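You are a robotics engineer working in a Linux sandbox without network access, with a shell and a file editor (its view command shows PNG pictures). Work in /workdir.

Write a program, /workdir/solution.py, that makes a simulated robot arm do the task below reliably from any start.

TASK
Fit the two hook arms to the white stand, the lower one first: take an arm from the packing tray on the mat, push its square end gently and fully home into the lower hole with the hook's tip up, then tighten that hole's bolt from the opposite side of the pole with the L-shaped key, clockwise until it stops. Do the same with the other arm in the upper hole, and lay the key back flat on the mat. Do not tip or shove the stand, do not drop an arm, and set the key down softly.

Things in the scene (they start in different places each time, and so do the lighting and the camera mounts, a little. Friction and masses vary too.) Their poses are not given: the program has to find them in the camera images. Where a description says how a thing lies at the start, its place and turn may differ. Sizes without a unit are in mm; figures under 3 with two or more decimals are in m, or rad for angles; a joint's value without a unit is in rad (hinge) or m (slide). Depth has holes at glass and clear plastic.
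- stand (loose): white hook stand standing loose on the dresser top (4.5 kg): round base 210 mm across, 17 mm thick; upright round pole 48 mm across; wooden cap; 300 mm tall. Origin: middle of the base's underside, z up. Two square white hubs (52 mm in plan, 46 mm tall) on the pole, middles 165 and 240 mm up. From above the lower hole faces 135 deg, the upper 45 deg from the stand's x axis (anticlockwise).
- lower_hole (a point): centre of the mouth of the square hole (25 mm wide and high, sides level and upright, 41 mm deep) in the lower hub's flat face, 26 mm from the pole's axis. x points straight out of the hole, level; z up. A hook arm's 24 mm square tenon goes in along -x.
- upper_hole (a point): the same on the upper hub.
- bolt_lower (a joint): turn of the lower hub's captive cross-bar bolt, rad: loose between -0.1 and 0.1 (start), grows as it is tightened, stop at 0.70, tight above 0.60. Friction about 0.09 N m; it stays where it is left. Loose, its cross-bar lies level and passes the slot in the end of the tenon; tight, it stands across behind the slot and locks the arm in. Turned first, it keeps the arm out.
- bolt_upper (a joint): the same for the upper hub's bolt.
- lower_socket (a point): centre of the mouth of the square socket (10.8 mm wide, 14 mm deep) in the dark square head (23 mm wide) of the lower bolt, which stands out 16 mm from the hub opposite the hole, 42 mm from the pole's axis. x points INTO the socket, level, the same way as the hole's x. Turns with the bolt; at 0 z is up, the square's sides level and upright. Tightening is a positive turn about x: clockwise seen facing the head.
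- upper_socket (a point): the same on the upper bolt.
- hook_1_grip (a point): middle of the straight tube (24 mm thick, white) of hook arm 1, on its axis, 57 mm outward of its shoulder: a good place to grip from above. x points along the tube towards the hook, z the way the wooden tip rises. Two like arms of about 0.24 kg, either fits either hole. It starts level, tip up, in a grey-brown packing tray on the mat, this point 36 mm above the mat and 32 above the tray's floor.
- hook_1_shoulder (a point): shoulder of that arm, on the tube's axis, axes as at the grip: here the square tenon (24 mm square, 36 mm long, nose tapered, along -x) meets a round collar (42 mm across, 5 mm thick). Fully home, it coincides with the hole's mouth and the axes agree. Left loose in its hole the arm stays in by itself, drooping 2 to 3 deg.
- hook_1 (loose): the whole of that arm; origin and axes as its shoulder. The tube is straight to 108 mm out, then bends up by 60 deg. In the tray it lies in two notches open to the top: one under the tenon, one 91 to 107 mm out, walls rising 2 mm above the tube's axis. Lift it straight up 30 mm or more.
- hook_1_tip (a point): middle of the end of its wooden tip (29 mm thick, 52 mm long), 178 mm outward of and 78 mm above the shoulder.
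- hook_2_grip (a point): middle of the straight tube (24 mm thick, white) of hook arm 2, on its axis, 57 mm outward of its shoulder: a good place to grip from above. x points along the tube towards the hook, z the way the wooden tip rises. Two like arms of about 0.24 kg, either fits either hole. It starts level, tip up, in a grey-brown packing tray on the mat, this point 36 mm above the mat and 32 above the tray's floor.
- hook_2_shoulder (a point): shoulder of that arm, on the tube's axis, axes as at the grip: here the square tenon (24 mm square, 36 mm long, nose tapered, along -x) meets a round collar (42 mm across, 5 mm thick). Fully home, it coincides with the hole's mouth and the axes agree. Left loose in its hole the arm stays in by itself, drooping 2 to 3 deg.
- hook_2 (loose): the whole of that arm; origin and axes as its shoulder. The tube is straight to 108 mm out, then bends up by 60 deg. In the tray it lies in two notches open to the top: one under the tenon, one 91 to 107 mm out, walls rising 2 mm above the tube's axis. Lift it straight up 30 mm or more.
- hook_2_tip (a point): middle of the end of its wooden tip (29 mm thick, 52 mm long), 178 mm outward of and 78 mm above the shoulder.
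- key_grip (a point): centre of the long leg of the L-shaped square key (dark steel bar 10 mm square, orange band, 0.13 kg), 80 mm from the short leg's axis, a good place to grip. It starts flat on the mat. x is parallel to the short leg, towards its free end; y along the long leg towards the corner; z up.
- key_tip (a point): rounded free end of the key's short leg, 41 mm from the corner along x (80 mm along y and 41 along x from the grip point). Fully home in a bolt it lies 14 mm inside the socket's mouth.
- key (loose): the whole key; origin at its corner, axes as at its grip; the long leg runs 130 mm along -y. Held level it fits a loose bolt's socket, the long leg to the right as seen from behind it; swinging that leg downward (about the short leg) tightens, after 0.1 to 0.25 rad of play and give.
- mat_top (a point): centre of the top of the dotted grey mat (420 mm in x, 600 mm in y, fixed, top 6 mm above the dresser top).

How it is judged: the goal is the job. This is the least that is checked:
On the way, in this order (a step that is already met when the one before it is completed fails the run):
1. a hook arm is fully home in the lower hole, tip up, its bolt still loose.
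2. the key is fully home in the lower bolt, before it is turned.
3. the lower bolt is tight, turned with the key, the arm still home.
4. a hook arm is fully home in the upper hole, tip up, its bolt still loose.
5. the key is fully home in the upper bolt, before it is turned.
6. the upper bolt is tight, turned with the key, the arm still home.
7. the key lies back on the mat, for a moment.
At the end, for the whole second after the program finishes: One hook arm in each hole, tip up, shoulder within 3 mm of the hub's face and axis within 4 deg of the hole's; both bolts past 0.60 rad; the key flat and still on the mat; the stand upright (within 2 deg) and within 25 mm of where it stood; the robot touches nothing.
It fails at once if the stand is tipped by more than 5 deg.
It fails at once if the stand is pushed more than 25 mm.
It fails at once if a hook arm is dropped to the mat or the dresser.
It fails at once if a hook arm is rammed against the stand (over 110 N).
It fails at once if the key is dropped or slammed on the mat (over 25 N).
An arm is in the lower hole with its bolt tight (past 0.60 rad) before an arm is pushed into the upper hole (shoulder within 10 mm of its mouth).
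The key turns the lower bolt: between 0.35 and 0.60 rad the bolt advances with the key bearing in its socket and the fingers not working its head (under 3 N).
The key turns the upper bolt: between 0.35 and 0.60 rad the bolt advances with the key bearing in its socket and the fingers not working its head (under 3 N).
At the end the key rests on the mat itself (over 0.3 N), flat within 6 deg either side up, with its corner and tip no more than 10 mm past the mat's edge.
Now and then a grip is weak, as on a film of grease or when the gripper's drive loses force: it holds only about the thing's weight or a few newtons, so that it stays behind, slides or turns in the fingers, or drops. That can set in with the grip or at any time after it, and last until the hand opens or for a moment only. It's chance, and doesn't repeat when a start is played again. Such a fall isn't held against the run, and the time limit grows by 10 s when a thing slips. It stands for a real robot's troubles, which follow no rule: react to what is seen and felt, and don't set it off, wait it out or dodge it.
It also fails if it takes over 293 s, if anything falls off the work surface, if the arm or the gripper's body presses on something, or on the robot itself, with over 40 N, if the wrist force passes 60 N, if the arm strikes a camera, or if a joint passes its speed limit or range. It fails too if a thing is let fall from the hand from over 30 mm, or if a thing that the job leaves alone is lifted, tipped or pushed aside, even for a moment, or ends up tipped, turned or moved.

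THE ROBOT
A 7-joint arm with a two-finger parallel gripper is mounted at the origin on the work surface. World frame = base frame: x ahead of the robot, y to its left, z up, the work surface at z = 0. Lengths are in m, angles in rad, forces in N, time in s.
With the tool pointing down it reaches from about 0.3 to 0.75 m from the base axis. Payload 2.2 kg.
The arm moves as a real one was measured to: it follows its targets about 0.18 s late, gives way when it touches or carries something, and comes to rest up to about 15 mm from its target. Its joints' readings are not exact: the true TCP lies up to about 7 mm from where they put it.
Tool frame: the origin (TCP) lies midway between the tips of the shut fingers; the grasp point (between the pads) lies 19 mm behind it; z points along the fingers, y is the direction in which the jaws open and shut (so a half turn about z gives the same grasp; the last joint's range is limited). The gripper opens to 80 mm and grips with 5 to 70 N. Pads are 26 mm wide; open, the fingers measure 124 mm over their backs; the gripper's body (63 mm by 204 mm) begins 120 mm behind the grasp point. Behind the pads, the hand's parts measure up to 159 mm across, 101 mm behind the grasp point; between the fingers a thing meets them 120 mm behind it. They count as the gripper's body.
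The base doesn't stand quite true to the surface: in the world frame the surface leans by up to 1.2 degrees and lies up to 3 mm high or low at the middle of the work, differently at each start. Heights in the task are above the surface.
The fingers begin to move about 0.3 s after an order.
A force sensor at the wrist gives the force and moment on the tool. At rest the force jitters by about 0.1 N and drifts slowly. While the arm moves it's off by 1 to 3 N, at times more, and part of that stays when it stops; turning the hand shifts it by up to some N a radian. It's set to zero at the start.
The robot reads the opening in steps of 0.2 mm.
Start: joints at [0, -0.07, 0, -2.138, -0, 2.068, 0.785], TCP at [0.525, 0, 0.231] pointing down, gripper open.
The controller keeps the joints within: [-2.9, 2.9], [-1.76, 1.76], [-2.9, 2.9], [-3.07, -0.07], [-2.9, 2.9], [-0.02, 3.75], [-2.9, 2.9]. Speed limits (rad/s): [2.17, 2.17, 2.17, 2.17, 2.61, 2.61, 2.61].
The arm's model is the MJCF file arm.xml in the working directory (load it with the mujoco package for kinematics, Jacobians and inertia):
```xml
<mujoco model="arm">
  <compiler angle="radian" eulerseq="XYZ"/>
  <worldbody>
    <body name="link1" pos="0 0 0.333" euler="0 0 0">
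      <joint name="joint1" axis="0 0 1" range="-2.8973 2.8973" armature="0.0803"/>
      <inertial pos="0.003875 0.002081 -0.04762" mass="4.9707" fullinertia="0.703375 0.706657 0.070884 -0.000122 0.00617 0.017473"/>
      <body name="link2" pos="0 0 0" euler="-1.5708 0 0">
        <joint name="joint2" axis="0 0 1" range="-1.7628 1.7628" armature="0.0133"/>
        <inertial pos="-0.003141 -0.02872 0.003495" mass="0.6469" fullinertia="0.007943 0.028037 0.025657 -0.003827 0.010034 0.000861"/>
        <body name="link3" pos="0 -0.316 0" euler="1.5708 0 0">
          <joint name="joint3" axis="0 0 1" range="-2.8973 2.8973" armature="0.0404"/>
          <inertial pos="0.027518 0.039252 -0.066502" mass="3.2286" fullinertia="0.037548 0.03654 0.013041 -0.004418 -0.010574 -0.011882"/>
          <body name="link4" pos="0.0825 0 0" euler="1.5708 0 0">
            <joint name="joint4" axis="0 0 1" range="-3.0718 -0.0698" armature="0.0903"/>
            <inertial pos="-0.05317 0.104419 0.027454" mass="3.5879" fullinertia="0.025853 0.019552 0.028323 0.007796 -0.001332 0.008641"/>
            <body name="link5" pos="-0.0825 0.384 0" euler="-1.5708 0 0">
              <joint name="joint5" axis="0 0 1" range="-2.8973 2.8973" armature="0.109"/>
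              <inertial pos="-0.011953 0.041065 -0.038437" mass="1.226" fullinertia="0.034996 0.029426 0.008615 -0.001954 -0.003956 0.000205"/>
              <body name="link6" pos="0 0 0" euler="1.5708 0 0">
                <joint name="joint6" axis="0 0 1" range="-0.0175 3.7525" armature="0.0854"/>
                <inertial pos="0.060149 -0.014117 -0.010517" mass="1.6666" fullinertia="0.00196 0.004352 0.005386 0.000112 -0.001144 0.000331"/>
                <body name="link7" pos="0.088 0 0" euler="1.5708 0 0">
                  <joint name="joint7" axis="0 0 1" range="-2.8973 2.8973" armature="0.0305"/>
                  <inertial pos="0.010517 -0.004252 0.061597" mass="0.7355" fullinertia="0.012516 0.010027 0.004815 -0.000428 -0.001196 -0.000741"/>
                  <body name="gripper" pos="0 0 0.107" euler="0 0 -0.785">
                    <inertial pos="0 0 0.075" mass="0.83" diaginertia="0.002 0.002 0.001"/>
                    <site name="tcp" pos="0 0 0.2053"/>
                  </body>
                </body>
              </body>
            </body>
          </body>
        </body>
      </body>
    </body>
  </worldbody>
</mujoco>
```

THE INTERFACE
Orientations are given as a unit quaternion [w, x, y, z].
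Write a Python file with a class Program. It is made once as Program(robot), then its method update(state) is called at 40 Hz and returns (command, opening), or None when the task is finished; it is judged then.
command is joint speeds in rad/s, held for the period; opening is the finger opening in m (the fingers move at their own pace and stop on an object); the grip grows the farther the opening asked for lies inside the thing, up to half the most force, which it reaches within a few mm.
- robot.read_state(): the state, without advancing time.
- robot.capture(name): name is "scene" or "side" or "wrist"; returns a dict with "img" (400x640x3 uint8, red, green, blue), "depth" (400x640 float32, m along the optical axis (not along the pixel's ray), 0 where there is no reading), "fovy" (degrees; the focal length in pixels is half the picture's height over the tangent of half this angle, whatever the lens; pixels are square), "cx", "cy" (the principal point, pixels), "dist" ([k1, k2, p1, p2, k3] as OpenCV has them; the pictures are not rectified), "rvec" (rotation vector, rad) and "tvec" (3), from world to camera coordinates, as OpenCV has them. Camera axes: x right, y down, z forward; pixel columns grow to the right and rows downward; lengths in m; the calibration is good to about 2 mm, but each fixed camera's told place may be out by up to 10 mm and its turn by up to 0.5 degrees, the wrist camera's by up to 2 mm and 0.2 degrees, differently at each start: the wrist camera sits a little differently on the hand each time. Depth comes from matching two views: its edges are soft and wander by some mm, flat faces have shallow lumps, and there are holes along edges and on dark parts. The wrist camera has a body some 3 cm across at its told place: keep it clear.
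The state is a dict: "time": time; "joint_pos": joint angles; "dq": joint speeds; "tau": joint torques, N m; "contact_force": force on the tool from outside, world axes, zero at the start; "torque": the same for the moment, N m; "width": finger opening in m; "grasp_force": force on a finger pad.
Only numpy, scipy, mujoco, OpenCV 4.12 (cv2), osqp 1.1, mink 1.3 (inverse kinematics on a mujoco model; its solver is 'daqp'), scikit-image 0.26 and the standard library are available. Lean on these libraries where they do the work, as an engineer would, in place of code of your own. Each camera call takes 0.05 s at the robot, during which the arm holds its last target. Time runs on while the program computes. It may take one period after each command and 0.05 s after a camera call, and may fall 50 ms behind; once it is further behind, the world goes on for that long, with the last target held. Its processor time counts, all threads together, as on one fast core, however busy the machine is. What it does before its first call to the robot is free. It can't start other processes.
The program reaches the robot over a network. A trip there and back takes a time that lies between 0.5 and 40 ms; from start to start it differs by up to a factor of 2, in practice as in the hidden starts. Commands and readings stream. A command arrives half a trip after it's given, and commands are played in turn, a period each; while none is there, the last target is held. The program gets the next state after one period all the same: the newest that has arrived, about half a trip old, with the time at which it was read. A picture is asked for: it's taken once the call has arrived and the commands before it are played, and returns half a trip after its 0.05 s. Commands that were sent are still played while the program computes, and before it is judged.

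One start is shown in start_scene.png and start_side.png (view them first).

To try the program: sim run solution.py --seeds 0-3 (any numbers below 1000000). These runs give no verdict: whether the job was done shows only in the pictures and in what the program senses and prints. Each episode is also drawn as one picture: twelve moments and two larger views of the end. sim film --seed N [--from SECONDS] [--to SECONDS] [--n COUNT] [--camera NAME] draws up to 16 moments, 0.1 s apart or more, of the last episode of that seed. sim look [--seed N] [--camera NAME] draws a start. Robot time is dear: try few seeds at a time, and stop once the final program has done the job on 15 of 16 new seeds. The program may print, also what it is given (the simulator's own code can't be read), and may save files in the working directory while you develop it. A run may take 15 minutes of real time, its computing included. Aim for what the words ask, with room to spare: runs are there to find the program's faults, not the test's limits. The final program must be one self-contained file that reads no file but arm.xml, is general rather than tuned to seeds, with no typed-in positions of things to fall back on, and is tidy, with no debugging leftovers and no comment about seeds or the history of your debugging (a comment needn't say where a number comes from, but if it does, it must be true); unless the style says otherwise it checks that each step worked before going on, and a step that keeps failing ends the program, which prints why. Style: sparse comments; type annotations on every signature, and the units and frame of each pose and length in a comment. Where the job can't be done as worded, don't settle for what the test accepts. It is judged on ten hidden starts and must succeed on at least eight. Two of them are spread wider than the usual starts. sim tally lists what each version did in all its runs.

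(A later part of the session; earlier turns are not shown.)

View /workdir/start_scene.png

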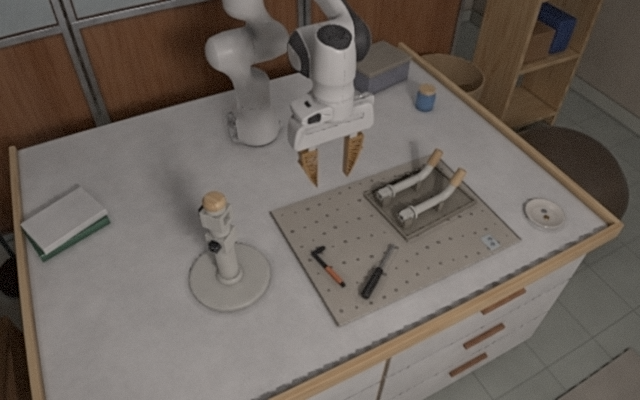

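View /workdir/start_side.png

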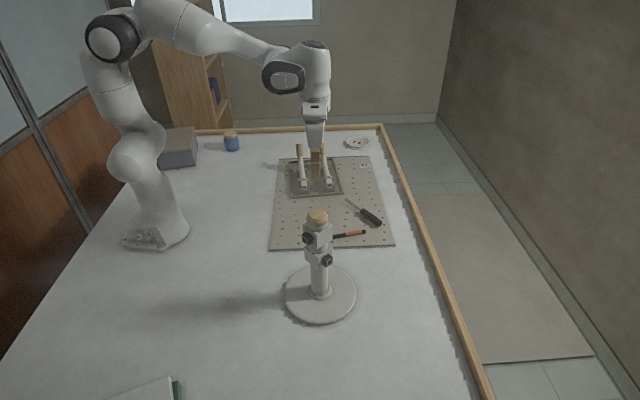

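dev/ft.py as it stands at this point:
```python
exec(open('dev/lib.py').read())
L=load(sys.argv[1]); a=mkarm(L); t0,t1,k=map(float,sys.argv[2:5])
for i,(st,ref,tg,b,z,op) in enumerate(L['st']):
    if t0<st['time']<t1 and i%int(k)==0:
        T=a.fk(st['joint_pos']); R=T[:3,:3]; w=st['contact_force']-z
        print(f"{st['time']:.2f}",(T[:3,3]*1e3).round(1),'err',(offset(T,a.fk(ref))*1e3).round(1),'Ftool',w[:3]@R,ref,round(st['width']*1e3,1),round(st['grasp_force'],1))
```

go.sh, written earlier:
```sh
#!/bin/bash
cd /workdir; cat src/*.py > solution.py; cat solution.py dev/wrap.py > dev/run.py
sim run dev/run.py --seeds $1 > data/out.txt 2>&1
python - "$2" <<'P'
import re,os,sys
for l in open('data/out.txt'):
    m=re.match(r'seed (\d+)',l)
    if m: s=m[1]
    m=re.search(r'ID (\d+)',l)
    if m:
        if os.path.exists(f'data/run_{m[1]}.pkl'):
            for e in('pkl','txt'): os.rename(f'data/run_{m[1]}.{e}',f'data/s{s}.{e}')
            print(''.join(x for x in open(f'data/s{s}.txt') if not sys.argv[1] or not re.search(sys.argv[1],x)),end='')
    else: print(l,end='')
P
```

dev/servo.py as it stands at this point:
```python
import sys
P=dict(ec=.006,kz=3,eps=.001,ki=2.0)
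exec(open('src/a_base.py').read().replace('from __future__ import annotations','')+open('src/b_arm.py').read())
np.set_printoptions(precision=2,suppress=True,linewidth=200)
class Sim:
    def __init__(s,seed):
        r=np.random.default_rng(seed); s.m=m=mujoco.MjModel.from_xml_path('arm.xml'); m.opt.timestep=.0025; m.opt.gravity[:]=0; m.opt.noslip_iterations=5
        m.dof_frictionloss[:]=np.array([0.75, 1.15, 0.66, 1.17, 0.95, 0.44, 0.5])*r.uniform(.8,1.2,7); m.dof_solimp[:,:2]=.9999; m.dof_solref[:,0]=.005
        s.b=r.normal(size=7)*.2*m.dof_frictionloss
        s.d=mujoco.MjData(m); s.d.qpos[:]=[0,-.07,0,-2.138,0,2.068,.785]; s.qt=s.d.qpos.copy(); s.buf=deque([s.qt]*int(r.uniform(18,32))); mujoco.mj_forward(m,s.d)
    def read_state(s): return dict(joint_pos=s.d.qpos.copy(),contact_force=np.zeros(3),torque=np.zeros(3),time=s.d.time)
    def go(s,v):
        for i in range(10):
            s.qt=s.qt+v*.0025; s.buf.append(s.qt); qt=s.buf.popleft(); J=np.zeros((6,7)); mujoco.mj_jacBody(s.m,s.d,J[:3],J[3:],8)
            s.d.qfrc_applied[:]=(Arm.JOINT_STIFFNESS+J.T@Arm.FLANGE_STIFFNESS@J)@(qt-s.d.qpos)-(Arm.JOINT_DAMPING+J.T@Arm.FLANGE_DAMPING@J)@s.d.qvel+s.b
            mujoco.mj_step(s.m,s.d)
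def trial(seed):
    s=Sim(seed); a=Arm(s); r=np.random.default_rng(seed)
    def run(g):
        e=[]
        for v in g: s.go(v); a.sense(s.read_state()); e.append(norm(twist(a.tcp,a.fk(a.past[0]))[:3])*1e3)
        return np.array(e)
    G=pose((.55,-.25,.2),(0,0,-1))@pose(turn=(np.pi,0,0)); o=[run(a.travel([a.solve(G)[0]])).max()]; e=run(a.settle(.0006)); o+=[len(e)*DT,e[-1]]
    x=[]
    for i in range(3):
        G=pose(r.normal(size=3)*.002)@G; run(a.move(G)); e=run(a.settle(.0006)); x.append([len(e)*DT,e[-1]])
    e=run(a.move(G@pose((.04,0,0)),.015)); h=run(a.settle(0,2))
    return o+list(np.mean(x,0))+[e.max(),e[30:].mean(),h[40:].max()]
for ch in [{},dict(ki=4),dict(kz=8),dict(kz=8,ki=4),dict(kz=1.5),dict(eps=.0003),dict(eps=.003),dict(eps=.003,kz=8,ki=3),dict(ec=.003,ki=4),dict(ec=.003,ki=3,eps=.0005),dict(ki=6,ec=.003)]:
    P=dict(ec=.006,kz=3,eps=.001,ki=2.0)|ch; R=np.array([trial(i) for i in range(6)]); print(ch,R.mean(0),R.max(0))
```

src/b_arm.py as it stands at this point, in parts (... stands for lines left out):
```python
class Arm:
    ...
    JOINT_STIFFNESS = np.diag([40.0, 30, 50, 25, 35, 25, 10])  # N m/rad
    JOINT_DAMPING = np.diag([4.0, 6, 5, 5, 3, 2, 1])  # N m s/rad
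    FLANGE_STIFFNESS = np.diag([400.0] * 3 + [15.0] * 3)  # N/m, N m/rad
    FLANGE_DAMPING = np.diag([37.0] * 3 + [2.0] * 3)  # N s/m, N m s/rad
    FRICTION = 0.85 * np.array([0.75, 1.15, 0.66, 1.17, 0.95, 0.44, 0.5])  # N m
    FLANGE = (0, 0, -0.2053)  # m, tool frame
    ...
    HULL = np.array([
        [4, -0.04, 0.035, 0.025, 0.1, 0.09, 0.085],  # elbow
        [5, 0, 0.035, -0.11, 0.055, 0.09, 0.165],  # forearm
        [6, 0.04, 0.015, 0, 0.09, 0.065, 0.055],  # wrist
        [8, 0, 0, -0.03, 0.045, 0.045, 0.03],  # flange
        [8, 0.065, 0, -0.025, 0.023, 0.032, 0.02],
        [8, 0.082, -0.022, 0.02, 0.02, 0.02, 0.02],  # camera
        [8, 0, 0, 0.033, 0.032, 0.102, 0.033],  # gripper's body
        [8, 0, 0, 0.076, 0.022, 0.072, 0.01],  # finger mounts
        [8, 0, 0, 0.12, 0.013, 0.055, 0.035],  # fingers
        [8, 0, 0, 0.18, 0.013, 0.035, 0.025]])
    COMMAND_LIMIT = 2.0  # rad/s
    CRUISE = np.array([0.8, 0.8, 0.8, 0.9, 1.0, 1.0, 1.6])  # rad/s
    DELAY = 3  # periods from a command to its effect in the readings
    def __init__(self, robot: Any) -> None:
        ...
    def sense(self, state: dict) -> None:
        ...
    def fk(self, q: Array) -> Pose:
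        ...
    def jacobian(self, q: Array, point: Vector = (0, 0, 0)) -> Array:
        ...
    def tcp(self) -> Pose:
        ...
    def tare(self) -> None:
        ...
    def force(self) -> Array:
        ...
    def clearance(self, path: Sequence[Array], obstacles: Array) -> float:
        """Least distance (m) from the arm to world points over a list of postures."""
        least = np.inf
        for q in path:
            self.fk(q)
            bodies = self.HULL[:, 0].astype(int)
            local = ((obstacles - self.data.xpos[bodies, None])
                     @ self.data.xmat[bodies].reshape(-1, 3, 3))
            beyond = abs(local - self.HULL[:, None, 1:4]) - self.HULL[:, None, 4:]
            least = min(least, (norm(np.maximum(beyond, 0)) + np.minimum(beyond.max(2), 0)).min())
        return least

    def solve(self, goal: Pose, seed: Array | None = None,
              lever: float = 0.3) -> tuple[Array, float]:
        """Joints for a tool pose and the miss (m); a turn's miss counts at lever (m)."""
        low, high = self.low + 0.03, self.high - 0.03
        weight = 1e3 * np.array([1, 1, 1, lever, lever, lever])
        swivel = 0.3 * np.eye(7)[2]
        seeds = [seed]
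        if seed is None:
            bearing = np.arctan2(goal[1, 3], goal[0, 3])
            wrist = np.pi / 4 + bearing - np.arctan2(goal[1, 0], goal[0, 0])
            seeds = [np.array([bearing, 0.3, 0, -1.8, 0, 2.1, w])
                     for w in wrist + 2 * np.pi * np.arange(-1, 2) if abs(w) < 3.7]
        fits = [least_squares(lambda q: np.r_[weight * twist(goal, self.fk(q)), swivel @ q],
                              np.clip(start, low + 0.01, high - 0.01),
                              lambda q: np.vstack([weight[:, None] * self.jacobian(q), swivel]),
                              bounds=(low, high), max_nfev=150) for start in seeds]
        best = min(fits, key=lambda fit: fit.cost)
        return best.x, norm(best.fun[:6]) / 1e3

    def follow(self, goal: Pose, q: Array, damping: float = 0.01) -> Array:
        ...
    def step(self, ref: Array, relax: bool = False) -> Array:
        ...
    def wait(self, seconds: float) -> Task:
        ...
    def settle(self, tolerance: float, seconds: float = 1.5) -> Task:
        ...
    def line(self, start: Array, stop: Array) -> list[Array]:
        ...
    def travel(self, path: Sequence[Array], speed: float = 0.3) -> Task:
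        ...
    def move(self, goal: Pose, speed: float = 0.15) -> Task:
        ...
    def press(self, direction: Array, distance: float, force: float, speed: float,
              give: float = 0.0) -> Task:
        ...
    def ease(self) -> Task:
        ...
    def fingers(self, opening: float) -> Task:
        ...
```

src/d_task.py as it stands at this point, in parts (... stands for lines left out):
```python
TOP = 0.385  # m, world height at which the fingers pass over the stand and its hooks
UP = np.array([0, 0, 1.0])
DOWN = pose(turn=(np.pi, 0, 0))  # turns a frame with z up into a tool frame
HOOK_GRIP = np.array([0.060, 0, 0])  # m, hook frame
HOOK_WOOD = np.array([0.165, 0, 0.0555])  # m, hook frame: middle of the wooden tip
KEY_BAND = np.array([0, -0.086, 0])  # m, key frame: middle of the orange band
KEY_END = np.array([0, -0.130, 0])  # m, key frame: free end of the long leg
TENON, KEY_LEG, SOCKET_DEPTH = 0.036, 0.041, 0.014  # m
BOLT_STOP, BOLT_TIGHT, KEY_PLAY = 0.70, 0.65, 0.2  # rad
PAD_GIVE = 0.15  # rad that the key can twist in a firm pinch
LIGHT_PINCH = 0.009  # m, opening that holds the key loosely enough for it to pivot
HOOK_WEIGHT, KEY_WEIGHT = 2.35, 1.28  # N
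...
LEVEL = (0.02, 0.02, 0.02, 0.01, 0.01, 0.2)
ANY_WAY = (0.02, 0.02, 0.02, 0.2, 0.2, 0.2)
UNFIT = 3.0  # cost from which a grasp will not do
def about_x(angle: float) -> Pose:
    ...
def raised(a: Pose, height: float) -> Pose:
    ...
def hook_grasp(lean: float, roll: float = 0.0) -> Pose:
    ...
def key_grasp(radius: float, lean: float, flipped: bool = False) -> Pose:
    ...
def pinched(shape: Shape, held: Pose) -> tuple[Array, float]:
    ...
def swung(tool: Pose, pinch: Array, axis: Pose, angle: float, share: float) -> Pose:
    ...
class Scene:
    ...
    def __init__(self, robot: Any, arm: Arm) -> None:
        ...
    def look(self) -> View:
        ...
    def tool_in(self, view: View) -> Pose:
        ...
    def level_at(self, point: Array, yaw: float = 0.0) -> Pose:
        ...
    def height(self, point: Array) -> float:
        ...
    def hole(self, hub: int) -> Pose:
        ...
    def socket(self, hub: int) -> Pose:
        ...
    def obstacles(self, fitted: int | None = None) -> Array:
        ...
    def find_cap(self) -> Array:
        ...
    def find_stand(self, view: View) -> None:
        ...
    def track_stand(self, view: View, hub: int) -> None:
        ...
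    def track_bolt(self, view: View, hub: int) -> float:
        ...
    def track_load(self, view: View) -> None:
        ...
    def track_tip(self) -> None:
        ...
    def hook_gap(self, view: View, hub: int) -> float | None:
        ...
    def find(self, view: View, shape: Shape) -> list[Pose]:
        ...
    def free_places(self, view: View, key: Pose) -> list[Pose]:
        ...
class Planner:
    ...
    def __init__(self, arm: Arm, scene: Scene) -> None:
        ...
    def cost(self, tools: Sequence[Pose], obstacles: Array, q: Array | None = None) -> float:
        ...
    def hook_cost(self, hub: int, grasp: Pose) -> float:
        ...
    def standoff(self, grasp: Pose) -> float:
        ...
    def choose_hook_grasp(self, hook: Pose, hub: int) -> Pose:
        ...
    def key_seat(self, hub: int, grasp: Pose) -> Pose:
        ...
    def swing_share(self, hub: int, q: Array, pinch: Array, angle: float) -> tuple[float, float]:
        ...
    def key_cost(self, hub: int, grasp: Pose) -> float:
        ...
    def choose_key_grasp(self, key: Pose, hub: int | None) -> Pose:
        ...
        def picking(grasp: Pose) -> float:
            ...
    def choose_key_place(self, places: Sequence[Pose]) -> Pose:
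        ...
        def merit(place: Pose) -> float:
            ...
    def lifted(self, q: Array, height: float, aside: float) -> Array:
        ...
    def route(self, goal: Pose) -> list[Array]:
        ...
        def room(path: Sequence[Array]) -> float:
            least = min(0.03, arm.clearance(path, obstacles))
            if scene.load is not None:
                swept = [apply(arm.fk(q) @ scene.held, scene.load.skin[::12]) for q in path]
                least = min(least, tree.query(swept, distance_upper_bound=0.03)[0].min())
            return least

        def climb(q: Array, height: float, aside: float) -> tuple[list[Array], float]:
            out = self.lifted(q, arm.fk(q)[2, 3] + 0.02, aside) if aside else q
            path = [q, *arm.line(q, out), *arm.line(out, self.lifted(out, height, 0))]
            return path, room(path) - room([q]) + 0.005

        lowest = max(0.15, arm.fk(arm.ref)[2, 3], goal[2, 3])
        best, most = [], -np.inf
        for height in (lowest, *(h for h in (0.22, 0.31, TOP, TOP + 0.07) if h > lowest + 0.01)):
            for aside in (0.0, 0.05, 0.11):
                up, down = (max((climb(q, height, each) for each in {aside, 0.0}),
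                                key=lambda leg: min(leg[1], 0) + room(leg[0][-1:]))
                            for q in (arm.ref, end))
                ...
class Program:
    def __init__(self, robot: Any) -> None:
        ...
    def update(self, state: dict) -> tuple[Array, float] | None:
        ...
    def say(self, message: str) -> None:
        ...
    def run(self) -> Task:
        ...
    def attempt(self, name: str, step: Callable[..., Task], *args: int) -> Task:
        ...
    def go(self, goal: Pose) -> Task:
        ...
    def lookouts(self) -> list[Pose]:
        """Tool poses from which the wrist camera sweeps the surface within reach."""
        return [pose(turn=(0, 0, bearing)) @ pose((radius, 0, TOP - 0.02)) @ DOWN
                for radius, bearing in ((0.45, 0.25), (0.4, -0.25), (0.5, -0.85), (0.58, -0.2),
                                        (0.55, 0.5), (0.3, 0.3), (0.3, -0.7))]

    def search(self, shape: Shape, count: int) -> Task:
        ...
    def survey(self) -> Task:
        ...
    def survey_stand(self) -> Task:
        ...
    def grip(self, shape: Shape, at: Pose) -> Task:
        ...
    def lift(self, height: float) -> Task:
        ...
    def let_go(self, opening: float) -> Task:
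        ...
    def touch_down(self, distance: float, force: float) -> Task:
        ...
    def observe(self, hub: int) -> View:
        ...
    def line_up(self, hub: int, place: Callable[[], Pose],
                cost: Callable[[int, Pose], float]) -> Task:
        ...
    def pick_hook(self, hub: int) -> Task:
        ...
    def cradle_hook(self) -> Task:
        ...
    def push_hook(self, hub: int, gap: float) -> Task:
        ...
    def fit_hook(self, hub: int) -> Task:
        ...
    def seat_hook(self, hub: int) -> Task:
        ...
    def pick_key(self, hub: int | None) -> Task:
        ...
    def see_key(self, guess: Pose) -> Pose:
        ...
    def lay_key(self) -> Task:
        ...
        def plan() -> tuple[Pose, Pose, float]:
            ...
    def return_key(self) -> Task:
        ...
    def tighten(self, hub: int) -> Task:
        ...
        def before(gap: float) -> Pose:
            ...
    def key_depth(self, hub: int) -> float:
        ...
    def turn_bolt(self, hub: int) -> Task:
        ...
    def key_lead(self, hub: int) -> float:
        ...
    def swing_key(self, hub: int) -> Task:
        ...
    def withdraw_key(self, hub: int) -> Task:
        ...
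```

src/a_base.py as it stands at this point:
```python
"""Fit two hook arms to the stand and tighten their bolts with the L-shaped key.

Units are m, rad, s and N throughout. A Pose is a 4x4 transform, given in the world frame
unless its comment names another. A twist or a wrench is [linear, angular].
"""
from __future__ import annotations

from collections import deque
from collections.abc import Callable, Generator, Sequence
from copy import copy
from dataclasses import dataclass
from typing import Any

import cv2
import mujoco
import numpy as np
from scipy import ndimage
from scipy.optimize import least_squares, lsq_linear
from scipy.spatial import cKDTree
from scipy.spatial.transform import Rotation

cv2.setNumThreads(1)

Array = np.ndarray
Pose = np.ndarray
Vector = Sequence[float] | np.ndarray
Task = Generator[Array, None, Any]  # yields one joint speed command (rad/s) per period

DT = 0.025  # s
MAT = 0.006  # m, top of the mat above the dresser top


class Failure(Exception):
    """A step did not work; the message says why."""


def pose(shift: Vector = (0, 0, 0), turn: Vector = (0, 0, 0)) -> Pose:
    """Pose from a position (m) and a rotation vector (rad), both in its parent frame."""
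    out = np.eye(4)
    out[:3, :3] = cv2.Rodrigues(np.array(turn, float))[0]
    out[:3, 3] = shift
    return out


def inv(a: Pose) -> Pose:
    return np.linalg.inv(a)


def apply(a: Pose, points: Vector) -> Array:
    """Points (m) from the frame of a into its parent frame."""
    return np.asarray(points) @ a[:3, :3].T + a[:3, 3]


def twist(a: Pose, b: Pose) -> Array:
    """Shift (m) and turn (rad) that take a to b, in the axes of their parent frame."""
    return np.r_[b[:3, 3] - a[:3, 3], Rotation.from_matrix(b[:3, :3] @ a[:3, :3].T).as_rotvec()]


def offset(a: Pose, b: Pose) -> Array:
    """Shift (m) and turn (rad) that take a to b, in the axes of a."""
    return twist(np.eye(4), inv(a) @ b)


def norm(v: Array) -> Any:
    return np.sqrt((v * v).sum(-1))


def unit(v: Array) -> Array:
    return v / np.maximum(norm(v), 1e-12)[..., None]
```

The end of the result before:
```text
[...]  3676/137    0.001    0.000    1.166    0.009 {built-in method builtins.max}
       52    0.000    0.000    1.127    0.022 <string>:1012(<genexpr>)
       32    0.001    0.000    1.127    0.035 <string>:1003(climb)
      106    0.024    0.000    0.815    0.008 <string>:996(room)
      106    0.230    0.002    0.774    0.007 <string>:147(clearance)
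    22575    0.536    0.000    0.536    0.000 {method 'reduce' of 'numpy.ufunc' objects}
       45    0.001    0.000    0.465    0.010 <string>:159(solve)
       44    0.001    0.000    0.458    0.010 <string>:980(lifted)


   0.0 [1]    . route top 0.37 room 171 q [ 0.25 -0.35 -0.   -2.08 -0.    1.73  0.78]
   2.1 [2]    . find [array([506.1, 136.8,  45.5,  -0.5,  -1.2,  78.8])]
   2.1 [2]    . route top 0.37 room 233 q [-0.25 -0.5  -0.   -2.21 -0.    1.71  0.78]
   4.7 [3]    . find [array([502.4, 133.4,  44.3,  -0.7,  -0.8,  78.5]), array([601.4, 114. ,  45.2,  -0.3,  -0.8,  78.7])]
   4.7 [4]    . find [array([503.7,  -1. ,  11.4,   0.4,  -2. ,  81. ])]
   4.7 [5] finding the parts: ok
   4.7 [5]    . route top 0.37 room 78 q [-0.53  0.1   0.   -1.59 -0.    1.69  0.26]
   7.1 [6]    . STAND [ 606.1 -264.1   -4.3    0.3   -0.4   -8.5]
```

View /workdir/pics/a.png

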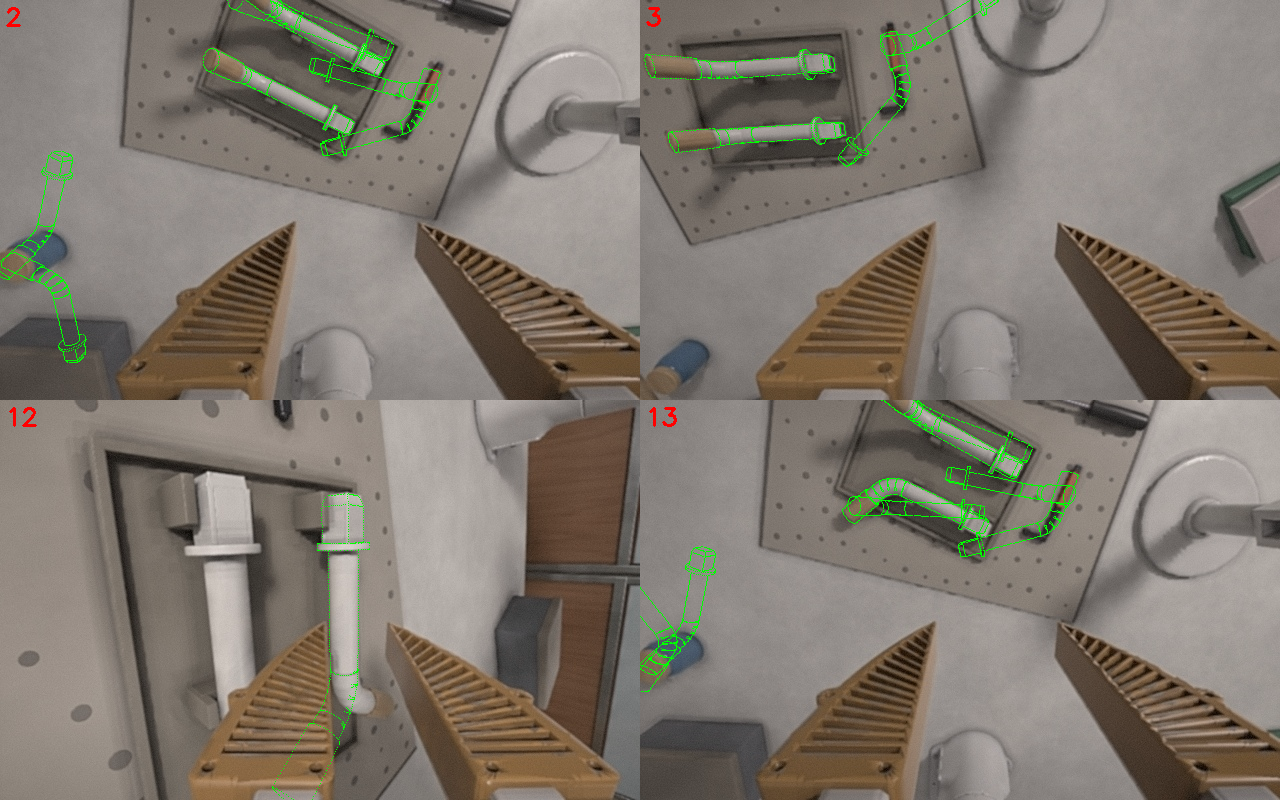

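```bash
cd /workdir; python - <<'E'
exec(open('dev/rep.py').read())
V,A,T='src/c_vision.py','src/b_arm.py','src/d_task.py'
cut(A,'        least = np.inf\n        for q in path','    def solve(','''        bodies, least = self.HULL[:, 0].astype(int), np.inf
        points = np.ascontiguousarray(obstacles.T)
        for q in path:
            self.fk(q)
            axes = self.data.xmat[bodies].reshape(-1, 3, 3).transpose(0, 2, 1)
            local = axes @ (points - self.data.xpos[bodies, :, None])
            beyond = abs(local - self.HULL[:, 1:4, None]) - self.HULL[:, 4:, None]
            outside = np.sqrt((np.maximum(beyond, 0) ** 2).sum(1).min())
            least = min(least, outside if outside > 0 else beyond.max(1).min())
        return least

''')
rep(T,'''((0.45, 0.25), (0.4, -0.25), (0.5, -0.85), (0.58, -0.2),
                                        (0.55, 0.5), (0.3, 0.3), (0.3, -0.7))''','''((0.52, 0.2), (0.4, -0.25), (0.52, -0.85), (0.62, -0.2),
                                        (0.55, 0.55), (0.32, 0.3), (0.32, -0.7))''',
'''        def climb(q: Array, height: float, aside: float) -> tuple[list[Array], float]:
''','''        @cache
        def climb(leaving: bool, height: float, aside: float) -> tuple[list[Array], float]:
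            q = arm.ref if leaving else end
''','climb(q, height, each)','climb(leaving, height, each)','for q in (arm.ref, end))','for leaving in (True, False))')
rep('src/a_base.py','from typing','from functools import cache\nfrom typing')
E
time dev/go.sh 3-6 'route|find|fingers|held'
```

```text
seed 3: ran (170.88 s, 8.74 s of it while the program computed)
  peaks (forces smoothed over 0.04 s; joint_speed as a share of its limit): {'wrist_N': 6.59, 'joint_speed': 0.62}
  printed:
   5.2 [5]    . STAND [ 548.5 -285.1   -0.7   -0.3   -1.5    9.6]
   5.2 [5]    . place 63 [507.8 -16.8  10.3  -1.2  -1.6  87.8]
   5.2 [5]    . GRASP hook z [-0.3   0.   -0.96] cost 0.00
  25.4 [13]    . press True 44.2 F -5.4 of 5.6
  25.8 [14]    . collar -0.1 kin -0.2
  27.8 [14] fitting the lower arm: ok
  27.8 [15]    . collar 1.0 kin 15.0
  27.8 [15]    . SEAT [ 1.9 -0.1 -0.2 -0.4  2.8  0.6]
  27.8 [15] checking that the lower arm is home: ok
  27.8 [15]    . GRASP key z [ 0. -0. -1.] r -0.075 cost 0.15
  34.8 [16]    . press True 4.5 F -1.8 of 2.1
  43.4 [18]    . BOLT 0.070 key [-27.5  -4.2   6.9  -0.    0.2  -2.1] F [-0.22 -0.03 -1.3 ]
  49.2 [19]    . press True 21.7 F -3.9 of 4.1
  49.5 [20]    . BOLT 0.080 key [14.5 -0.   0.2  4.1 -0.   0.4] F [-2.38  0.3   0.24]
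  49.5 [20]    . SWING 0.83 [-0.  0. -5.] [0.1 1. ]
  53.7 [21]    . BOLT 0.700 key [14.2 -0.2  0.1 52.8 -1.4 -1.6] F [-1.41 -4.01 -0.08]
  56.8 [21]    . press False 36.3 F 0.2 of 0.2
  57.1 [21] tightening the lower bolt: ok
  66.7 [23]    . press True 8.6 F -2.7 of 2.7
  70.4 [24]    . LAID [-0.8 -2.1 -1.  -0.5 -1.1  1.1]
  70.4 [24] laying the key back: ok
  70.4 [24]    . GRASP hook z [-0.2   0.   -0.98] cost 0.01
  90.8 [33]    . press True 44.4 F -5.7 of 5.7
  91.2 [34]    . collar -0.6 kin -0.3
  93.2 [34] fitting the upper arm: ok
  93.9 [35]    . collar 0.6 kin 23.7
  93.9 [35]    . SEAT [ 1.6 -0.1 -0.3  0.   2.8  0.3]
  93.9 [35] checking that the upper arm is home: ok
  93.9 [35]    . GRASP key z [ 0.   -0.34 -0.94] r -0.075 cost 0.14
 104.2 [36]    . press True 7.3 F -2.6 of 2.9
 106.5 [36]    . WEAK True 8.9 w 7.7
 107.7 [37]    . WEAK False 0.0 w 0.4
 111.7 [38]    . GRASP key z [ 0.   -0.34 -0.94] r -0.075 cost 0.14
 119.9 [39]    . press True 9.1 F -2.6 of 2.9
 122.2 [39]    . WEAK True 2.9 w 9.4
 123.5 [40]    . WEAK False 0.0 w 0.4
 127.6 [41]    . GRASP key z [ 0.   -0.34 -0.94] r -0.075 cost 0.14
 135.9 [42]    . press True 9.0 F -2.6 of 2.9
 143.6 [44]    . BOLT 0.025 key [-20.9  -6.6   3.6  -0.4  -0.7   0.1] F [ 0.27  0.03 -1.3 ]
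 149.1 [45]    . press False 26.1 F -3.2 of 3.7
 149.4 [46]    . BOLT 0.020 key [14.3  1.2  0.3  0.7 -0.6  4.4] F [-2.11  0.01 -0.07]
 149.4 [46]    . SWING 0.89 [ 2.51  0.   -4.96] [0.15 0.85]
 153.8 [47]    . BOLT 0.705 key [14.2  0.1  1.1 46.9 -4.6  2.1] F [-2.04 -1.49  0.28]
 156.4 [47]    . press False 36.0 F -0.7 of 0.8
 156.7 [47] tightening the upper bolt: ok
 164.9 [49]    . press True 8.2 F -2.1 of 2.3
 168.7 [50]    . LAID [ 0.1 -1.2  0.5 -0.3  1.  -0.2]
 168.7 [50] laying the key back: ok
 168.7 [50] done
seed 4: ran (147.09 s, 9.23 s of it while the program computed)
  peaks (forces smoothed over 0.04 s; joint_speed as a share of its limit): {'wrist_N': 7.26, 'joint_speed': 0.62}
  printed:
   5.2 [5]    . STAND [ 581.6 -290.8    4.1   -0.8    0.2  -14.8]
   5.2 [5]    . place 68 [537.1  50.5  14.5  -0.2   0.3  90.2]
   5.2 [5]    . GRASP hook z [-0.3   0.   -0.96] cost 0.00
  27.2 [14]    . press True 44.6 F -6.0 of 6.4
  27.5 [15]    . collar -0.5 kin -0.5
  29.5 [15] fitting the lower arm: ok
  29.5 [16]    . collar 0.7 kin 14.4
  29.5 [16]    . SEAT [ 1.3 -0.9 -0.1 -0.3  3.  -0.5]
  29.5 [16] checking that the lower arm is home: ok
  29.5 [16]    . GRASP key z [ 0. -0. -1.] r -0.075 cost 0.92
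  38.7 [17]    . press True 3.4 F -2.1 of 2.3
  47.9 [19]    . BOLT -0.015 key [-22.1 -10.4   1.9  -0.3  -0.4  -0.4] F [ 0.23  0.02 -1.32]
  53.7 [20]    . press True 21.5 F -4.0 of 4.4
  54.0 [21]    . BOLT -0.005 key [14.6 -0.   0.4 -0.9 -0.4  0.4] F [-2.38  0.01  0.49]
  54.0 [21]    . SWING 0.92 [-0.  0. -4.] [0.79 0.3 ]
  58.8 [22]    . SLIP [  0.4 -12.6  42.3  34.5  -5.8  -1.7] [0.75 0.  ] w 9.2 g 5
  58.8 [22]    . BOLT 0.695 key [14.2 -0.9  0.7 49.5 -5.9 -2.1] F [ 0.91 -0.27  3.65]
  62.1 [22]    . press False 36.1 F -0.6 of 1.0
  62.4 [22] tightening the lower bolt: ok
  72.8 [24]    . press True 6.2 F -2.1 of 2.4
  76.5 [25]    . LAID [-0.2 -0.4 -1.2  0.1 -0.7 -0.9]
  76.5 [25] laying the key back: ok
  76.5 [25]    . GRASP hook z [ 0.  0. -1.] cost 0.23
  96.0 [33]    . press True 52.4 F -6.3 of 6.4
  96.4 [34]    . collar -0.8 kin -0.4
  98.4 [34] fitting the upper arm: ok
  99.5 [35]    . collar 0.6 kin 58.0
  99.5 [35]    . SEAT [ 1.2  0.3 -0.5 -0.3  2.7  0.3]
  99.5 [35] checking that the upper arm is home: ok
  99.5 [35]    . GRASP key z [ 0.   -0.34 -0.94] r -0.075 cost 0.14
 110.5 [36]    . press True 5.2 F -2.4 of 2.7
 118.4 [38]    . BOLT 0.015 key [-21.1  -4.    3.   -0.6  -0.3  -0.1] F [-0.16 -0.95 -1.2 ]
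 123.9 [39]    . press True 22.7 F -4.3 of 4.4
 124.2 [40]    . BOLT -0.010 key [14.1  0.4  0.4  1.2 -0.5  1.5] F [-2.99  0.16  0.67]
 124.2 [40]    . SWING 0.88 [ 5.43  0.   -3.57] [0.13 0.85]
 128.6 [41]    . BOLT 0.655 key [14.1 -0.3  0.8 46.9 -3.4  0.6] F [-2.36 -1.46  1.31]
 128.6 [41]    . SWING 0.08 [ 6.09  0.   -3.81] [0.04 0.55]
 129.5 [42]    . BOLT 0.695 key [14.1 -0.5  0.9 50.2 -4.3 -0.1] F [-2.26 -2.48  2.2 ]
 132.3 [42]    . press False 36.5 F -0.3 of 0.5
 132.6 [42] tightening the upper bolt: ok
 141.3 [44]    . press True 8.4 F -2.2 of 2.3
 145.0 [45]    . LAID [-0.  -1.2 -0.7 -0.5 -1.1 -0.8]
 145.0 [45] laying the key back: ok
 145.0 [45] done
seed 5: ran (145.02 s, 8.76 s of it while the program computed)
  peaks (forces smoothed over 0.04 s; joint_speed as a share of its limit): {'wrist_N': 8.28, 'joint_speed': 0.63}
  printed:
   5.0 [5]    . STAND [ 605.9 -264.2   -4.3    0.3   -0.3   -8.5]
   5.0 [5]    . place 34 [546.9   1.7  11.2   0.2  -1.1  81.1]
   5.0 [5]    . GRASP hook z [-0.3   0.   -0.96] cost 0.00
  26.6 [14]    . press True 44.0 F -5.9 of 6.5
  27.0 [15]    . collar -0.3 kin -0.2
  29.0 [15] fitting the lower arm: ok
  29.0 [16]    . collar 1.0 kin 15.2
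  29.0 [16]    . SEAT [ 1.9 -0.6 -0.1 -0.6  2.8  0.3]
  29.0 [16] checking that the lower arm is home: ok
  29.0 [16]    . GRASP key z [ 0. -0. -1.] r -0.075 cost 0.82
  37.0 [17]    . press True 2.9 F -2.5 of 2.7
  46.0 [19]    . BOLT 0.045 key [-25.2  -7.1   3.7  -0.5  -0.5  -2.1] F [ 0.02 -0.39 -1.18]
  53.9 [21]    . press True 20.9 F -4.1 of 4.3
  54.2 [22]    . BOLT 0.040 key [13.8  0.1  0.4  2.5  0.4  1. ] F [-2.55  0.15  0.06]
  54.2 [22]    . SWING 0.86 [-0.  0. -4.] [0.7 0.3]
  58.8 [23]    . SLIP [  0.4 -11.3  40.1  32.6  -6.   -0.7] [0.66 0.  ] w 9.2 g 4
  58.8 [23]    . BOLT 0.695 key [14.2 -0.4  0.7 50.  -5.3 -0.5] F [ 0.2  -1.37  2.21]
  63.1 [23]    . press False 36.0 F 0.1 of 0.3
  63.4 [23] tightening the lower bolt: ok
  73.3 [25]    . press True 6.2 F -2.2 of 2.5
  77.1 [26]    . LAID [ 1.1 -0.9 -0.8  0.3  0.1 -1.2]
  77.1 [26] laying the key back: ok
  77.1 [26]    . GRASP hook z [-0.1  0.  -1. ] cost 0.18
  96.0 [34]    . press True 45.1 F -6.4 of 6.8
  96.3 [35]    . collar -1.0 kin -0.5
  98.3 [35] fitting the upper arm: ok
  99.3 [36]    . collar 0.1 kin 41.1
  99.3 [36]    . SEAT [ 0.8  0.1  0.  -0.4  2.9  1. ]
  99.3 [36] checking that the upper arm is home: ok
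  99.3 [36]    . GRASP key z [ 0.  -0.1 -1. ] r -0.075 cost 0.48
 109.2 [37]    . press True 4.1 F -2.6 of 2.8
 117.0 [39]    . BOLT 0.100 key [-21.3  -3.3   6.2  -0.1   0.3  -0.7] F [-0.37  0.39 -1.14]
 122.2 [40]    . press True 23.0 F -4.7 of 4.7
 122.5 [41]    . BOLT 0.090 key [14.8 -0.4  0.8  5.6 -1.   1.3] F [-3.08  0.78  0.41]
 122.5 [41]    . SWING 0.80 [ 0.83  0.   -3.99] [0.57 0.4 ]
 126.9 [42]    . SLIP [-0.9 -5.7 30.3 24.4 -4.8  0.4] [0.56 0.  ] w 9.2 g 5
 126.9 [42]    . BOLT 0.675 key [14.3 -0.2  1.  48.6 -6.1  0.5] F [-0.3  -0.85  3.03]
 130.0 [42]    . press False 36.3 F -0.5 of 0.7
 130.3 [42] tightening the upper bolt: ok
 139.2 [44]    . press True 6.5 F -2.2 of 2.4
 142.9 [45]    . LAID [ 1.1 -1.1 -0.7  0.  -0.3 -1.4]
 142.9 [45] laying the key back: ok
 142.9 [45] done
seed 6: ran (171.13 s, 7.74 s of it while the program computed)
  peaks (forces smoothed over 0.04 s; joint_speed as a share of its limit): {'wrist_N': 7.25, 'joint_speed': 0.62}
  printed:
   5.1 [5]    . STAND [ 530.5 -292.7    5.6   -0.2    0.4    8.6]
   5.1 [5]    . place 50 [508.8  19.8  18.2   0.2   0.2  83.8]
   5.1 [5]    . GRASP hook z [-0.2   0.   -0.98] cost 0.00
  24.9 [13]    . press True 44.5 F -5.7 of 6.0
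  25.2 [14]    . collar -0.7 kin -0.5
  27.2 [14] fitting the lower arm: ok
  27.9 [15]    . collar 0.1 kin 24.1
  27.9 [15]    . SEAT [ 0.9 -0.9 -0.2 -0.3  3.  -0.7]
  27.9 [15] checking that the lower arm is home: ok
  27.9 [15]    . GRASP key z [ 0. -0. -1.] r -0.075 cost 0.14
  34.9 [16]    . press True 6.1 F -2.5 of 2.6
  37.2 [16]    . WEAK True 6.4 w 8.8
  38.5 [17]    . WEAK False 0.0 w 0.4
  42.4 [18]    . GRASP key z [ 0. -0. -1.] r -0.075 cost 0.14
  49.8 [19]    . press True 6.4 F -2.5 of 2.8
  52.0 [19]    . WEAK True 6.5 w 8.8
  53.3 [20]    . WEAK False 0.0 w 0.4
  57.3 [21]    . GRASP key z [ 0. -0. -1.] r -0.075 cost 0.14
  64.7 [22]    . press True 6.4 F -2.5 of 2.8
  73.3 [24]    . BOLT 0.045 key [-25.6  -6.    6.6  -0.1  -0.1  -1.4] F [-0.53 -0.79 -1.3 ]
  79.9 [25]    . press True 25.9 F -4.3 of 4.7
  80.2 [26]    . BOLT 0.045 key [15.2  0.1  0.3  2.6 -0.3  3.3] F [-2.55 -0.2   0.18]
  80.2 [26]    . SWING 0.85 [-0.    0.   -5.61] [0.1 1. ]
  84.5 [27]    . BOLT 0.710 key [14.3 -0.4  0.8 52.7 -2.3 -0.2] F [-1.99 -3.2  -0.34]
  87.4 [27]    . press False 36.4 F 0.1 of 0.4
  87.7 [27] tightening the lower bolt: ok
  97.4 [29]    . press True 10.2 F -2.5 of 2.5
 101.2 [30]    . LAID [-0.5 -1.1 -2.1 -0.4 -0.7  0.2]
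 101.2 [30] laying the key back: ok
 101.2 [30]    . GRASP hook z [-0.2   0.   -0.98] cost 0.02
 121.5 [39]    . press True 45.3 F -6.4 of 6.4
 121.8 [40]    . collar -0.8 kin -0.4
 123.8 [40] fitting the upper arm: ok
 124.5 [41]    . collar 0.4 kin 25.3
 124.5 [41]    . SEAT [ 1.2 -0.1 -0.3 -0.1  3.   0.3]
 124.5 [41] checking that the upper arm is home: ok
 124.5 [41]    . GRASP key z [ 0.   -0.34 -0.94] r -0.075 cost 0.14
 135.6 [42]    . press True 9.4 F -2.4 of 2.6
 143.4 [44]    . BOLT 0.005 key [-21.6  -5.7   3.5  -0.3  -0.6  -0.3] F [ 0.18  0.49 -1.11]
 148.4 [45]    . press False 26.2 F -3.3 of 3.9
 148.8 [46]    . BOLT 0.000 key [14.6  1.2  0.3  0.1 -0.3  3.6] F [-2.1  -0.32 -0.21]
 148.8 [46]    . SWING 0.90 [ 2.06  0.   -5.4 ] [0.19 0.85]
 153.3 [47]    . BOLT 0.695 key [14.6  0.1  0.8 47.1 -4.3  0.7] F [-2.3  -2.15 -0.14]
 155.9 [47]    . press False 36.3 F 0.6 of 1.0
 156.2 [47] tightening the upper bolt: ok
 165.1 [49]    . press True 9.7 F -2.2 of 2.3
 168.8 [50]    . LAID [-0.2 -1.1 -1.  -0.4 -0.6 -0.4]
 168.8 [50] laying the key back: ok
 168.8 [50] done
seed 3 drawn, picture: /workdir/pics/film_29_3.png
seed 4 drawn, picture: /workdir/pics/film_29_4.png
seed 5 drawn, picture: /workdir/pics/film_29_5.png
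seed 6 drawn, picture: /workdir/pics/film_29_6.png
4 run

real	4m44.425s
user	0m0.057s
sys	0m0.046s
```

```bash
cd /workdir; for a in "6 35.5 38.6" "6 50.4 53.4" "3 104.8 107.8" "3 120.6 123.6"; do python dev/ft.py $a 6 | sed 's/err.*Ftool//; s/\] \[[^]]*\] \([0-9]\)/] \1/'; echo; done
```

View /workdir/pics/film_29_4.png

```text
35.63 [501.4  12.2  10.9]  [-0.05 -0.01 -0.32] 34.9 0.1
35.78 [501.4  12.2  10.9]  [-0.04 -0.05  0.09] 34.9 0.1
35.93 [501.4  12.1  10.9]  [ 0.12 -0.15  0.02] 32.8 0.1
36.08 [501.4  12.2  10.9]  [-0.01  0.1   0.06] 19.2 0.0
36.23 [501.4  12.2  10.9]  [-0.    0.13 -0.17] 9.6 1.8
36.38 [501.4  12.2  10.9]  [ 0.1  -0.13 -0.  ] 9.2 4.9
36.53 [501.4  12.2  10.9]  [ 0.01 -0.26  0.11] 9.2 5.0
36.68 [501.4  12.2  10.9]  [ 0.22  0.04 -0.03] 9.2 5.0
36.83 [501.4  12.2  10.9]  [0.08 0.2  0.08] 7.5 35.0
36.98 [501.4  12.2  10.9]  [0.2  0.05 0.05] 8.8 7.1
37.13 [501.4  12.1  10.9]  [0.05 0.14 0.16] 8.8 6.4
37.28 [501.5  12.2  11.1]  [ 0.32 -0.28  0.8 ] 8.8 6.4
37.43 [502.2  12.2  12.9]  [-0.3  -0.67  0.97] 8.6 6.4
37.58 [502.7  12.2  19.2]  [-0.21  0.75  1.17] 6.5 6.3
37.73 [503.2  12.3  29.7]  [-0.48  0.27  0.17] 0.4 0.0
37.88 [502.7  12.3  39.5]  [-0.18 -0.26  0.17] 0.4 0.0
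38.03 [501.7  12.4  45.9]  [ 0.4   0.41 -0.51] 0.4 0.0
38.18 [500.9  12.4  47.3]  [-0.06  0.04  0.4 ] 0.4 0.0
38.33 [500.6  12.4  47.1]  [ 0.07 -0.06  0.29] 0.4 0.0
38.53 [500.5  12.3  47.1]  [-0.07  0.17 -0.16] 0.4 0.0

50.51 [502.4  13.5  10.8]  [ 0.48  0.25 -0.39] 34.9 0.4
50.66 [502.4  13.5  10.8]  [ 0.67  0.12 -0.62] 34.9 0.4
50.81 [502.4  13.5  10.8]  [-0.03 -0.46 -0.19] 32.8 0.3
50.96 [502.5  13.5  10.8]  [ 0.09 -0.2  -0.13] 19.2 0.2
51.11 [502.4  13.5  10.8]  [0.15 0.19 0.34] 9.6 1.9
51.26 [502.4  13.5  10.8]  [0.06 0.1  0.37] 9.2 5.0
51.41 [502.4  13.5  10.8]  [-0.01 -0.07  0.34] 9.2 5.1
51.56 [502.4  13.5  10.8]  [ 0.16 -0.03  0.23] 9.2 5.1
51.71 [502.4  13.5  10.8]  [0.16 0.15 0.41] 5.9 35.0
51.86 [502.4  13.5  10.8]  [0.26 0.14 0.22] 8.8 7.2
52.01 [502.4  13.5  10.8]  [-0.05  0.04  0.21] 8.8 6.5
52.16 [502.5  13.5  10.9]  [-0.19  0.29  0.63] 8.8 6.5
52.31 [503.2  13.5  12.5]  [0.21 0.14 1.32] 8.6 6.5
52.46 [503.8  13.6  18.6]  [ 0.19 -0.26  1.19] 6.9 6.5
52.61 [504.4  13.8  29.1]  [ 0.09 -0.01 -0.57] 0.4 0.0
52.76 [503.9  14.   38.9]  [-0.54 -0.08  0.13] 0.4 0.0
52.91 [503.   14.2  45.4]  [ 0.55  0.23 -0.19] 0.4 0.0
53.06 [502.   14.2  46.9]  [-0.25  0.08  0.65] 0.4 0.0
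53.21 [501.6  14.   46.6]  [-0.01 -0.11  0.38] 0.4 0.0

104.92 [584.1 -20.3  11.2]  [ 0.25 -0.04 -0.83] 34.9 0.4
105.08 [584.  -20.3  11.1]  [ 0.13 -0.11 -0.7 ] 34.9 0.4
105.22 [584.  -20.3  11.1]  [-0.28 -0.43 -0.99] 34.3 0.4
105.38 [584.  -20.3  11.2]  [-0.18 -0.23 -0.32] 21.7 0.3
105.53 [584.  -20.3  11.1]  [-0.32 -0.19 -0.38] 10.0 0.3
105.67 [584.1 -20.3  11.2]  [-0.18 -0.32 -0.55] 9.2 3.6
105.83 [584.  -20.3  11.1]  [-0.26 -0.19 -0.39] 9.0 3.8
105.97 [584.1 -20.3  11.2]  [-0.33 -0.24 -0.39] 9.0 3.8
106.12 [584.1 -20.3  11.2]  [-0.04 -0.21 -0.59] 7.3 35.2
106.28 [584.  -20.3  11.1]  [-0.15 -0.2  -0.19] 6.1 19.7
106.42 [584.1 -20.3  11.2]  [-0.22 -0.29 -0.08] 7.7 8.9
106.58 [584.3 -20.3  11.7]  [ 0.43 -0.7   0.88] 7.7 8.9
106.72 [585.  -20.4  15.1]  [0.79 0.07 1.84] 6.5 8.9
106.88 [586.9 -20.8  24.2]  [ 0.44 -0.19  0.66] 0.6 0.0
107.03 [587.5 -20.4  34.8]  [-0.28  0.09 -0.27] 0.4 0.0
107.17 [586.6 -20.   43.2]  [ 0.58 -0.28 -0.  ] 0.4 0.0
107.33 [585.2 -19.9  47.2]  [ 0.24  0.29 -0.09] 0.4 0.0
107.47 [583.9 -20.   46.9]  [ 0.5  -0.33  0.19] 0.4 0.0
107.62 [583.3 -20.   46.5]  [0.14 0.09 0.14] 0.4 0.0

120.63 [584.9 -17.5   9.9]  [ 0.64 -0.12 -1.68] 34.9 0.7
120.78 [584.8 -17.5   9.9]  [ 0.48  0.05 -1.71] 34.9 0.7
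120.93 [584.9 -17.5   9.9]  [ 0.   -0.32 -1.52] 30.9 0.7
121.08 [584.8 -17.5   9.9]  [-0.31 -0.06 -1.2 ] 16.7 0.7
121.23 [584.8 -17.6   9.9]  [-0.19  0.14 -1.09] 9.4 3.2
121.38 [584.9 -17.5   9.9]  [-0.08  0.02 -0.96] 9.2 4.6
121.53 [584.9 -17.5   9.9]  [-0.07 -0.03 -1.26] 9.2 4.6
121.68 [584.8 -17.6   9.9]  [-0.19  0.07 -1.1 ] 9.2 4.6
121.83 [584.9 -17.6   9.9]  [-0.19  0.05 -1.22] 5.0 35.2
121.98 [584.9 -17.6   9.9]  [-0.34  0.17 -1.05] 9.2 4.1
122.13 [584.9 -17.6   9.9]  [-0.15  0.21 -1.29] 9.4 2.9
122.28 [584.9 -17.5   9.9]  [-0.21  0.16 -1.39] 9.4 2.9
122.43 [585.5 -17.6  11.1]  [0.24 0.31 0.1 ] 9.4 2.8
122.58 [586.7 -17.5  15.1]  [ 0.91 -0.22  1.45] 8.4 2.9
122.73 [587.8 -17.9  23. ]  [ 0.55 -0.1  -0.75] 1.5 0.0
122.88 [588.1 -18.1  32.5]  [-0.6  -0.54 -0.  ] 0.4 0.0
123.03 [587.2 -18.1  40.7]  [-0.84  0.24  0.3 ] 0.4 0.0
123.18 [585.9 -18.1  45.1]  [ 0.4   0.18 -0.03] 0.4 0.0
123.33 [584.7 -17.9  45.2]  [0.23 0.03 0.26] 0.4 0.0
123.48 [584.2 -17.8  44.8]  [ 0.03 -0.32  0.26] 0.4 0.0
```

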